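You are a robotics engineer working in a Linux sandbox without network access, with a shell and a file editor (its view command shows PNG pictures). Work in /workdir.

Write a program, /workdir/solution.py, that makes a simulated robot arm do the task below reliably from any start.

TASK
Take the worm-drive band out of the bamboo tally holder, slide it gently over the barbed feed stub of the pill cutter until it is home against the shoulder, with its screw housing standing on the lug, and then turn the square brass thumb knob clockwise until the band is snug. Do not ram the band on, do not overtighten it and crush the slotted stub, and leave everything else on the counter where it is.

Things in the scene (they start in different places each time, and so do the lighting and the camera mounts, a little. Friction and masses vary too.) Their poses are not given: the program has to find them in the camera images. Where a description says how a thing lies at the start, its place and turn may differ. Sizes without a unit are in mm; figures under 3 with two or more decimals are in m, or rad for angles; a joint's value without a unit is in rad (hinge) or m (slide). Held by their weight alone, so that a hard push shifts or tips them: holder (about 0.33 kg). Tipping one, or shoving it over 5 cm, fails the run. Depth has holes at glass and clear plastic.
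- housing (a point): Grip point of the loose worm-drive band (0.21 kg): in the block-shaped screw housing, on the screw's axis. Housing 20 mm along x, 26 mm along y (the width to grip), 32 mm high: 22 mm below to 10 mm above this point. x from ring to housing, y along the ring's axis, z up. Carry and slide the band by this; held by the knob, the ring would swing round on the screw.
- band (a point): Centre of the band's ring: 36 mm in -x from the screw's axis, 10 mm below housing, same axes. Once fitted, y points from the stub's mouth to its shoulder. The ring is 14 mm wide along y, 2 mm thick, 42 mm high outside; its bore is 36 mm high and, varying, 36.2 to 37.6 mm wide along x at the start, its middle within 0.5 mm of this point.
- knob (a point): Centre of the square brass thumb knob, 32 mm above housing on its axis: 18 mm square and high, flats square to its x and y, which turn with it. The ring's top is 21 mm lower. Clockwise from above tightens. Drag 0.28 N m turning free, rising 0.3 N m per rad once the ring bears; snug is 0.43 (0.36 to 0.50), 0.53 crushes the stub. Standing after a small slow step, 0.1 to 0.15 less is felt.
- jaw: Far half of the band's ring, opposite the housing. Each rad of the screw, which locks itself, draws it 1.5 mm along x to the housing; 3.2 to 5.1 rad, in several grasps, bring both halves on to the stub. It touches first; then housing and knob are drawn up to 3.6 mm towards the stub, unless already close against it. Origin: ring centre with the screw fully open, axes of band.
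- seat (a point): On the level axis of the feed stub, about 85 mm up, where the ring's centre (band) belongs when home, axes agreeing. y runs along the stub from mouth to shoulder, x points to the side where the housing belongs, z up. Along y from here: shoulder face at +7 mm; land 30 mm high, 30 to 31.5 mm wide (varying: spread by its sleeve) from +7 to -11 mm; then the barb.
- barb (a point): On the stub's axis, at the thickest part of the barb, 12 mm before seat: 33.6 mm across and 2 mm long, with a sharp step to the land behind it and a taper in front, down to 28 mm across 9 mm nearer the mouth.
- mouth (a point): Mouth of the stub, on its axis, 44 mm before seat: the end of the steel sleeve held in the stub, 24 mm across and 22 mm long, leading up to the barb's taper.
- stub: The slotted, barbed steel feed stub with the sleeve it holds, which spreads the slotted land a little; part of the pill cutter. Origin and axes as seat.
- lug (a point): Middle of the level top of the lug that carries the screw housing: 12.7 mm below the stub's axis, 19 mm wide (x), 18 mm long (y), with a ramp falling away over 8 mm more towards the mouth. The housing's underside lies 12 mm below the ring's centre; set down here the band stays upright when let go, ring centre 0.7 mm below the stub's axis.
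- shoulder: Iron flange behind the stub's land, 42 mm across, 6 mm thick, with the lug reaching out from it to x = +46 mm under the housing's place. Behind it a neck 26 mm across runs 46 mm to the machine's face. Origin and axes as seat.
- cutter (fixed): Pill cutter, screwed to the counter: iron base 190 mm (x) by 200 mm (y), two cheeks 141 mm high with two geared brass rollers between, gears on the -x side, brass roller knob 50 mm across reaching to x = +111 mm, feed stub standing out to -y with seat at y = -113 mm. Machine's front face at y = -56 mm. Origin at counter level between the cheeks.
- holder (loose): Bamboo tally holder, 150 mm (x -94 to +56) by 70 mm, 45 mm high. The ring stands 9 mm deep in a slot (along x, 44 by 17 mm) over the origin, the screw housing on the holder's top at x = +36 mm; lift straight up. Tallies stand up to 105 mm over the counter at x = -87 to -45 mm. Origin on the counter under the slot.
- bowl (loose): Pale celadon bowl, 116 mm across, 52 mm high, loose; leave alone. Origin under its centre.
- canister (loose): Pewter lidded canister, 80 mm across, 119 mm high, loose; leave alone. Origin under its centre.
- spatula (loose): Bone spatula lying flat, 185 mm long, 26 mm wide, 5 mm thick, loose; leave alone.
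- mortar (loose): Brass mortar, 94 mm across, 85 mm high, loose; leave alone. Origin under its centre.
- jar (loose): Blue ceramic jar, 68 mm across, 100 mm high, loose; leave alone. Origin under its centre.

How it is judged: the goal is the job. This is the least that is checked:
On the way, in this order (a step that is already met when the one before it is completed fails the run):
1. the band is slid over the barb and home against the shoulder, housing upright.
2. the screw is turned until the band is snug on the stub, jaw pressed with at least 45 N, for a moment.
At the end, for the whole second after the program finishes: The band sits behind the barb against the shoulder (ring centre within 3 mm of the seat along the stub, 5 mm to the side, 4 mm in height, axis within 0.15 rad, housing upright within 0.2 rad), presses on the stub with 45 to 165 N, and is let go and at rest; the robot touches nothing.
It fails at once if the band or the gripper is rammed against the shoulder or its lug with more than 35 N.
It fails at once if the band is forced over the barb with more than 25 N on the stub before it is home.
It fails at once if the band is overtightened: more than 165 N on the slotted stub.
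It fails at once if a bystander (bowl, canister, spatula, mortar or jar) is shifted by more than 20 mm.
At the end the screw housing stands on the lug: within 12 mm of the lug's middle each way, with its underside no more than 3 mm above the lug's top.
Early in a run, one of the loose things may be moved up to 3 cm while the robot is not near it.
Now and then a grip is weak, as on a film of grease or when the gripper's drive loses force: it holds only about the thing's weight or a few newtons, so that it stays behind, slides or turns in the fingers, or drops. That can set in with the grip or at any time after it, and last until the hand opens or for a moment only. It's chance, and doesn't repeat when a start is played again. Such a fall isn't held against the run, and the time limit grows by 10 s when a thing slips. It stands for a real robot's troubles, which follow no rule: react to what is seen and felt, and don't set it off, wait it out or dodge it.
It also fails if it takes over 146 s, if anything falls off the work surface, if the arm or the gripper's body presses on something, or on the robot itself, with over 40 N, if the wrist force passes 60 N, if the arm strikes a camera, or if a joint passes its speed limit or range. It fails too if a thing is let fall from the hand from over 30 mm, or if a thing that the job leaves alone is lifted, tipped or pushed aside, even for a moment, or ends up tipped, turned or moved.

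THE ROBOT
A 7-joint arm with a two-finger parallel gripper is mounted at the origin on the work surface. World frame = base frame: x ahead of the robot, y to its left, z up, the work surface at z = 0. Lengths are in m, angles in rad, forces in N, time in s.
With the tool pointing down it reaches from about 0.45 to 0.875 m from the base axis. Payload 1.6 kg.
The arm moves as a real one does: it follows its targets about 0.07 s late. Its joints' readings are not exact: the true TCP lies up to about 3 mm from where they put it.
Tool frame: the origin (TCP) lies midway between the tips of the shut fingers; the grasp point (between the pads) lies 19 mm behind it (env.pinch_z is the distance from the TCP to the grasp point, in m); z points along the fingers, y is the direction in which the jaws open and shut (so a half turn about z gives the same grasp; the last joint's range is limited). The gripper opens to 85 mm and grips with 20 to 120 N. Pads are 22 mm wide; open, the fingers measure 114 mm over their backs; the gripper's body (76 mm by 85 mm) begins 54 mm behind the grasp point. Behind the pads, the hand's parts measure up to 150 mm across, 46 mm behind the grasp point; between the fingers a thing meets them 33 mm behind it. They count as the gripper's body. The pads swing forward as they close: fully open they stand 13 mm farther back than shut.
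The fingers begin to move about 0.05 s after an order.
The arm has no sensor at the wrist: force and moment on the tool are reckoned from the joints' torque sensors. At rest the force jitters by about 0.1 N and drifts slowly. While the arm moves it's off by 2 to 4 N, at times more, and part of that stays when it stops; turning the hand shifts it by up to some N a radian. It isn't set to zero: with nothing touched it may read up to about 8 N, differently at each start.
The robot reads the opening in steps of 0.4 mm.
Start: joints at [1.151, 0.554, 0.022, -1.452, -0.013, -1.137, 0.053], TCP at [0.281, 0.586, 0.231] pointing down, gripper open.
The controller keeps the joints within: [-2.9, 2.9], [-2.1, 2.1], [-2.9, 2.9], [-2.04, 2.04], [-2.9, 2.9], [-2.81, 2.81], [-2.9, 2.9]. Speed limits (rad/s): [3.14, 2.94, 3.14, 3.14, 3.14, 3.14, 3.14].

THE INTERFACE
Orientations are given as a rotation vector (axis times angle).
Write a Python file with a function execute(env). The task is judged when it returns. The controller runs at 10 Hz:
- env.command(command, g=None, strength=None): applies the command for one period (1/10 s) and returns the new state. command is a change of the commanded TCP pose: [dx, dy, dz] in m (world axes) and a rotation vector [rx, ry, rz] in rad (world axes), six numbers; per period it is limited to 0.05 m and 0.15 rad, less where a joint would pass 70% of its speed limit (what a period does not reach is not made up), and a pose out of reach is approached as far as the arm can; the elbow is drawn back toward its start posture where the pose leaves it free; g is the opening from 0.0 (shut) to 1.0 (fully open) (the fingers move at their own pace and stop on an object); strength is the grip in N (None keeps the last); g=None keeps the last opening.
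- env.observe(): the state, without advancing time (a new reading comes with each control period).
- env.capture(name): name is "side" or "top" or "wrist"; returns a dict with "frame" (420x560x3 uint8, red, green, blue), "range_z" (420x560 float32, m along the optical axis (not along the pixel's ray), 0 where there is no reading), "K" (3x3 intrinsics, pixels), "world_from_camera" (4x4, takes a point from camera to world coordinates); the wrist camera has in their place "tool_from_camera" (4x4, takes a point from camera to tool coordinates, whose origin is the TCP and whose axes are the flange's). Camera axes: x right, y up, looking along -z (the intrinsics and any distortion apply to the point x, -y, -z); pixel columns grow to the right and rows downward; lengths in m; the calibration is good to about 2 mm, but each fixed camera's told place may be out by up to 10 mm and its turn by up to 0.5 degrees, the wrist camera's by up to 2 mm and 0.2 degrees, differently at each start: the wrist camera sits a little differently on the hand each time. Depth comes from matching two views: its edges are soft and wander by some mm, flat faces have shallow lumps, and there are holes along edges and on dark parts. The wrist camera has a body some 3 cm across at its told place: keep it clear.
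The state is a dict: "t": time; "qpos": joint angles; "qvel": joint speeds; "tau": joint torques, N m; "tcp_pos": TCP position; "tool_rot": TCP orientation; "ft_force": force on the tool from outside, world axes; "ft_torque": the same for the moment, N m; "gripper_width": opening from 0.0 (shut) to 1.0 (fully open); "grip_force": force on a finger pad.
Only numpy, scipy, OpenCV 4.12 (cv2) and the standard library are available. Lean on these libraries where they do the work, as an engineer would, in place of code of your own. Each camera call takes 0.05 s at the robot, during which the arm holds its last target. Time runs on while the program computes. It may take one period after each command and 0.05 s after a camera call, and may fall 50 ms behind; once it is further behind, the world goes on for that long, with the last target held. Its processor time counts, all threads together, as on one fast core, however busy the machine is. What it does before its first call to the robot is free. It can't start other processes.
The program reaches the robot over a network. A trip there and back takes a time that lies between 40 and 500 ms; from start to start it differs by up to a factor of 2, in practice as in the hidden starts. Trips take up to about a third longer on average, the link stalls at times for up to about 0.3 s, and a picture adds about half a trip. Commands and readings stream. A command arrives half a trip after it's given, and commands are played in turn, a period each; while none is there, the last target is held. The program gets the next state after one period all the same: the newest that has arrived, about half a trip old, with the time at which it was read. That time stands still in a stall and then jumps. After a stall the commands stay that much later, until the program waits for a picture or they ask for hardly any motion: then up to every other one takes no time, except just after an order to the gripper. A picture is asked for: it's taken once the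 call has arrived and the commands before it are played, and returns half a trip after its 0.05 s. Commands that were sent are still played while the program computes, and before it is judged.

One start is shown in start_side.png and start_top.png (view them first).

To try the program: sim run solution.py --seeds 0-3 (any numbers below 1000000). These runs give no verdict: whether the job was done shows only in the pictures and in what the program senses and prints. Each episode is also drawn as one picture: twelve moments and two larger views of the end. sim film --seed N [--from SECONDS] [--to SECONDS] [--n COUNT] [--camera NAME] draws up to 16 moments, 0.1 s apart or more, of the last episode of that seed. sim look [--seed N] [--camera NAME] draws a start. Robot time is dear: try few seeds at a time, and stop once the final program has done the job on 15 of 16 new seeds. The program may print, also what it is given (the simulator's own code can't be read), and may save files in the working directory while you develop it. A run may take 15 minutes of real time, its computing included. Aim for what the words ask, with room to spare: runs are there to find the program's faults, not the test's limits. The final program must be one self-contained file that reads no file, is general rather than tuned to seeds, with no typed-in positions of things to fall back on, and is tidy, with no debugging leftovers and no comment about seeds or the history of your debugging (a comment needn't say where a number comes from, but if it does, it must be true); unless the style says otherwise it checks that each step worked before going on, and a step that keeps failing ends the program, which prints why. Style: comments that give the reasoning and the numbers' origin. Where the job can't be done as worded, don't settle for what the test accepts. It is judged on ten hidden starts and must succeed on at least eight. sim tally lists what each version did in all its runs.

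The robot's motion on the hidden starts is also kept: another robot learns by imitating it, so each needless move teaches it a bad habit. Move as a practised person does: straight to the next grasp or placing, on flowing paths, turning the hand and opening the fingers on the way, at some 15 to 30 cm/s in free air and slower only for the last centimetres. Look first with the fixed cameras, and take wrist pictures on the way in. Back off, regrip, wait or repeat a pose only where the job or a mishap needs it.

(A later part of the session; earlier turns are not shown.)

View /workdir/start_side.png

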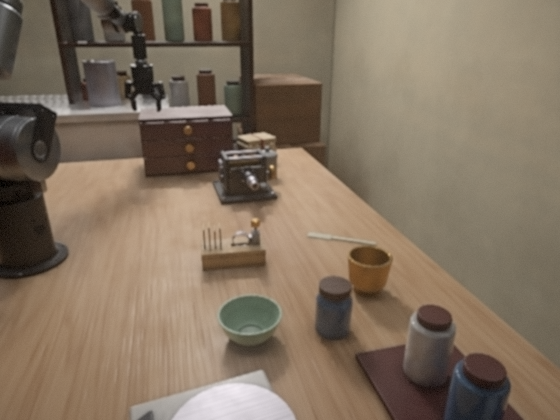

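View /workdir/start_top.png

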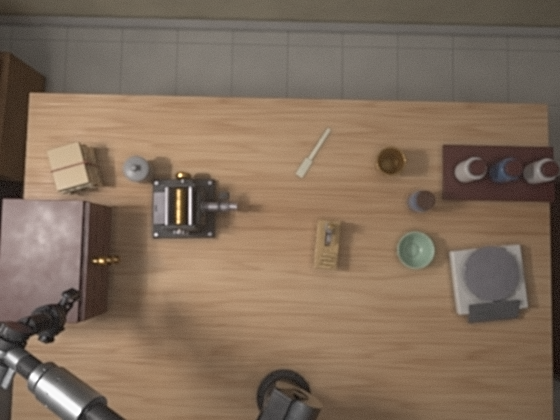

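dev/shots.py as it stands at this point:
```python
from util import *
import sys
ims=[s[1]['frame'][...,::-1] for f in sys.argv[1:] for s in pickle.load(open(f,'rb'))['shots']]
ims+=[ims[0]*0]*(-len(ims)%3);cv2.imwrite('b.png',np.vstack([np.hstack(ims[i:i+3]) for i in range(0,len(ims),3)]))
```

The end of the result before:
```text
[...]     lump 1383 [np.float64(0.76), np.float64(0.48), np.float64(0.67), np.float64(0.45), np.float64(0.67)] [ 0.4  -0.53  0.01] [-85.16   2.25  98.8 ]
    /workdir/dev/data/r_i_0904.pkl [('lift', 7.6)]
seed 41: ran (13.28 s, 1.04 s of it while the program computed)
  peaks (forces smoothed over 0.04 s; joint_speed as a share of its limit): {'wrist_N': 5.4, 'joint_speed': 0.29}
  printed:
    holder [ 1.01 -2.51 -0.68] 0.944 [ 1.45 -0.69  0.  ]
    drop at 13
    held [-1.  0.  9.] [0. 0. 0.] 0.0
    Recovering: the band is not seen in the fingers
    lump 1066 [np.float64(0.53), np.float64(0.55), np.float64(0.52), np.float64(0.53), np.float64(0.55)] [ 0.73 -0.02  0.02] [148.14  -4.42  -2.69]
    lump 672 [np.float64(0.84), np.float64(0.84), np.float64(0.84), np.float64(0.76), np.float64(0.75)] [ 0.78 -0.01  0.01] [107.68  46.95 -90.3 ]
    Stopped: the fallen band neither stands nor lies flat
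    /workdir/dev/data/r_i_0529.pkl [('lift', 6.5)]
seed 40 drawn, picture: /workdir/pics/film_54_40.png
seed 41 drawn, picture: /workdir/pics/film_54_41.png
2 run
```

```bash
cd /workdir/dev; python3 shots.py data/r_i_0904.pkl data/r_i_0529.pkl
```

View /workdir/dev/b.png

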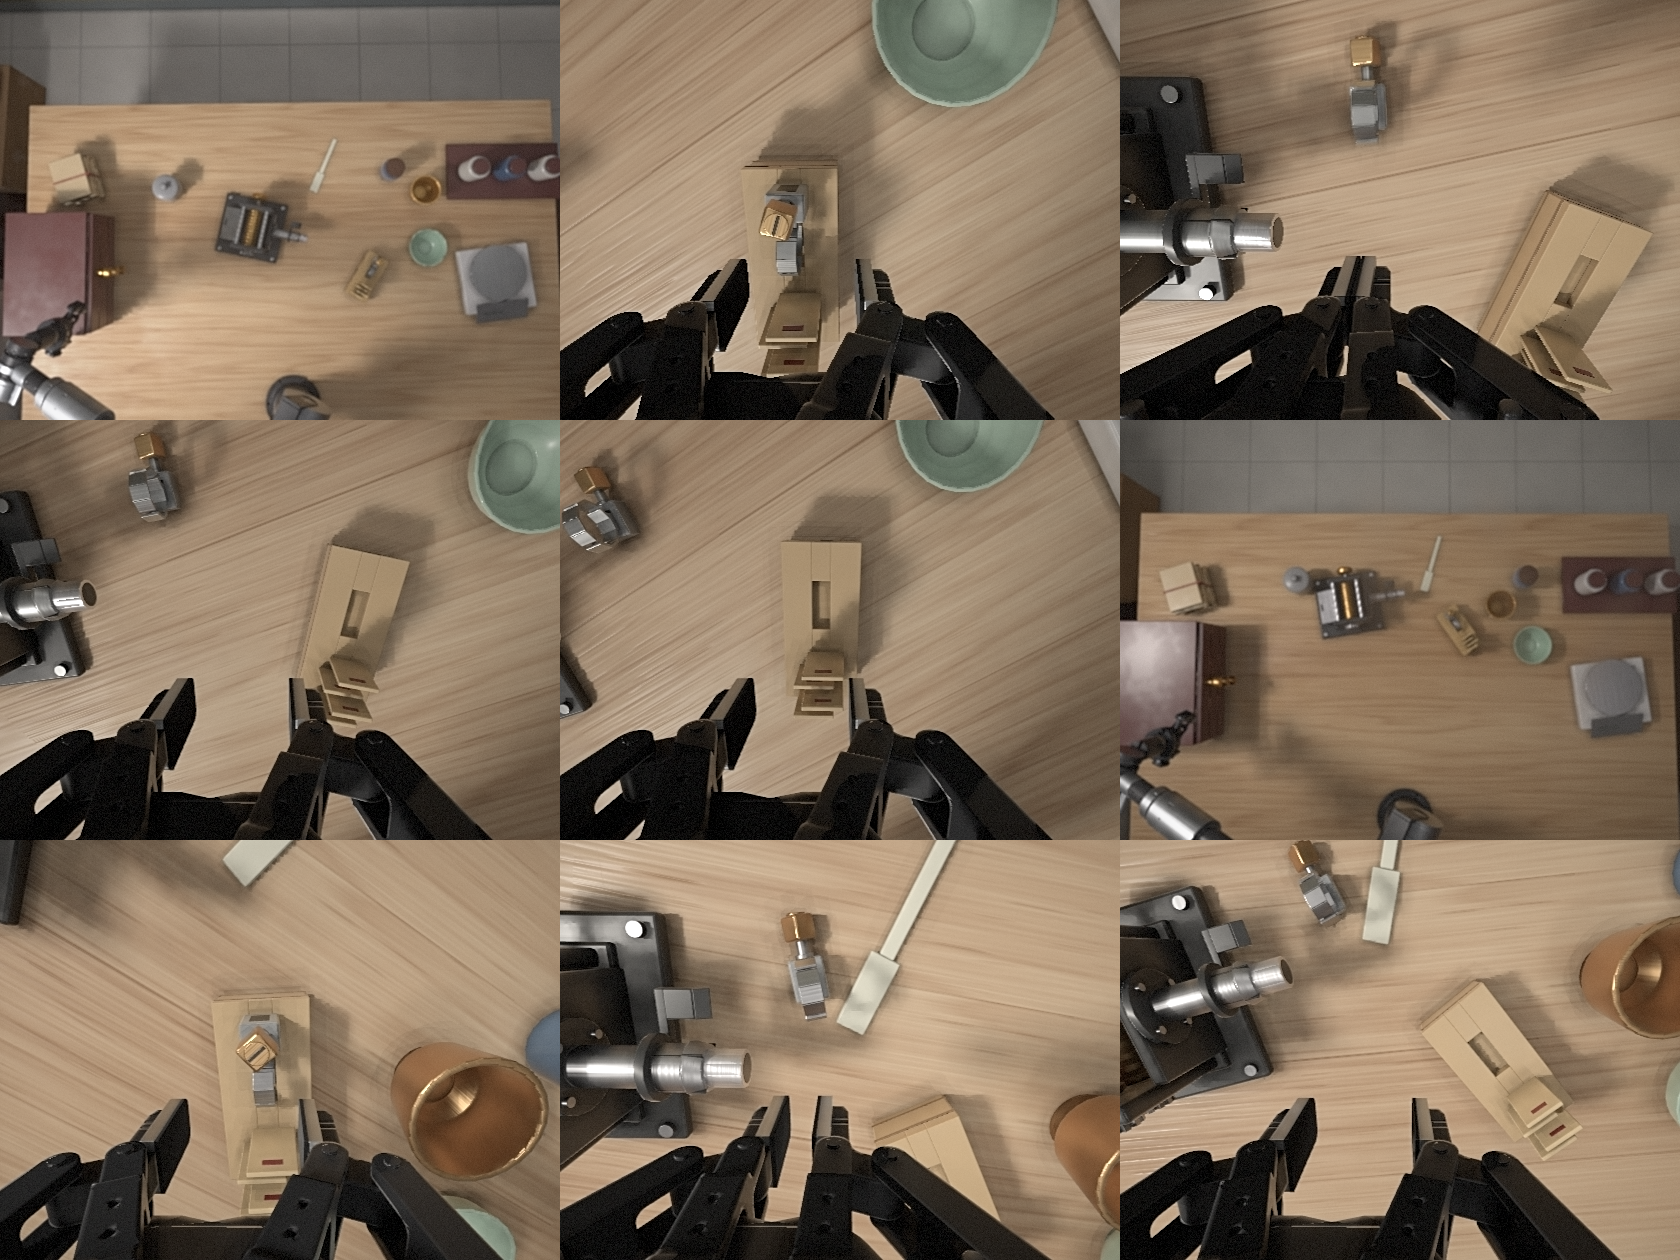

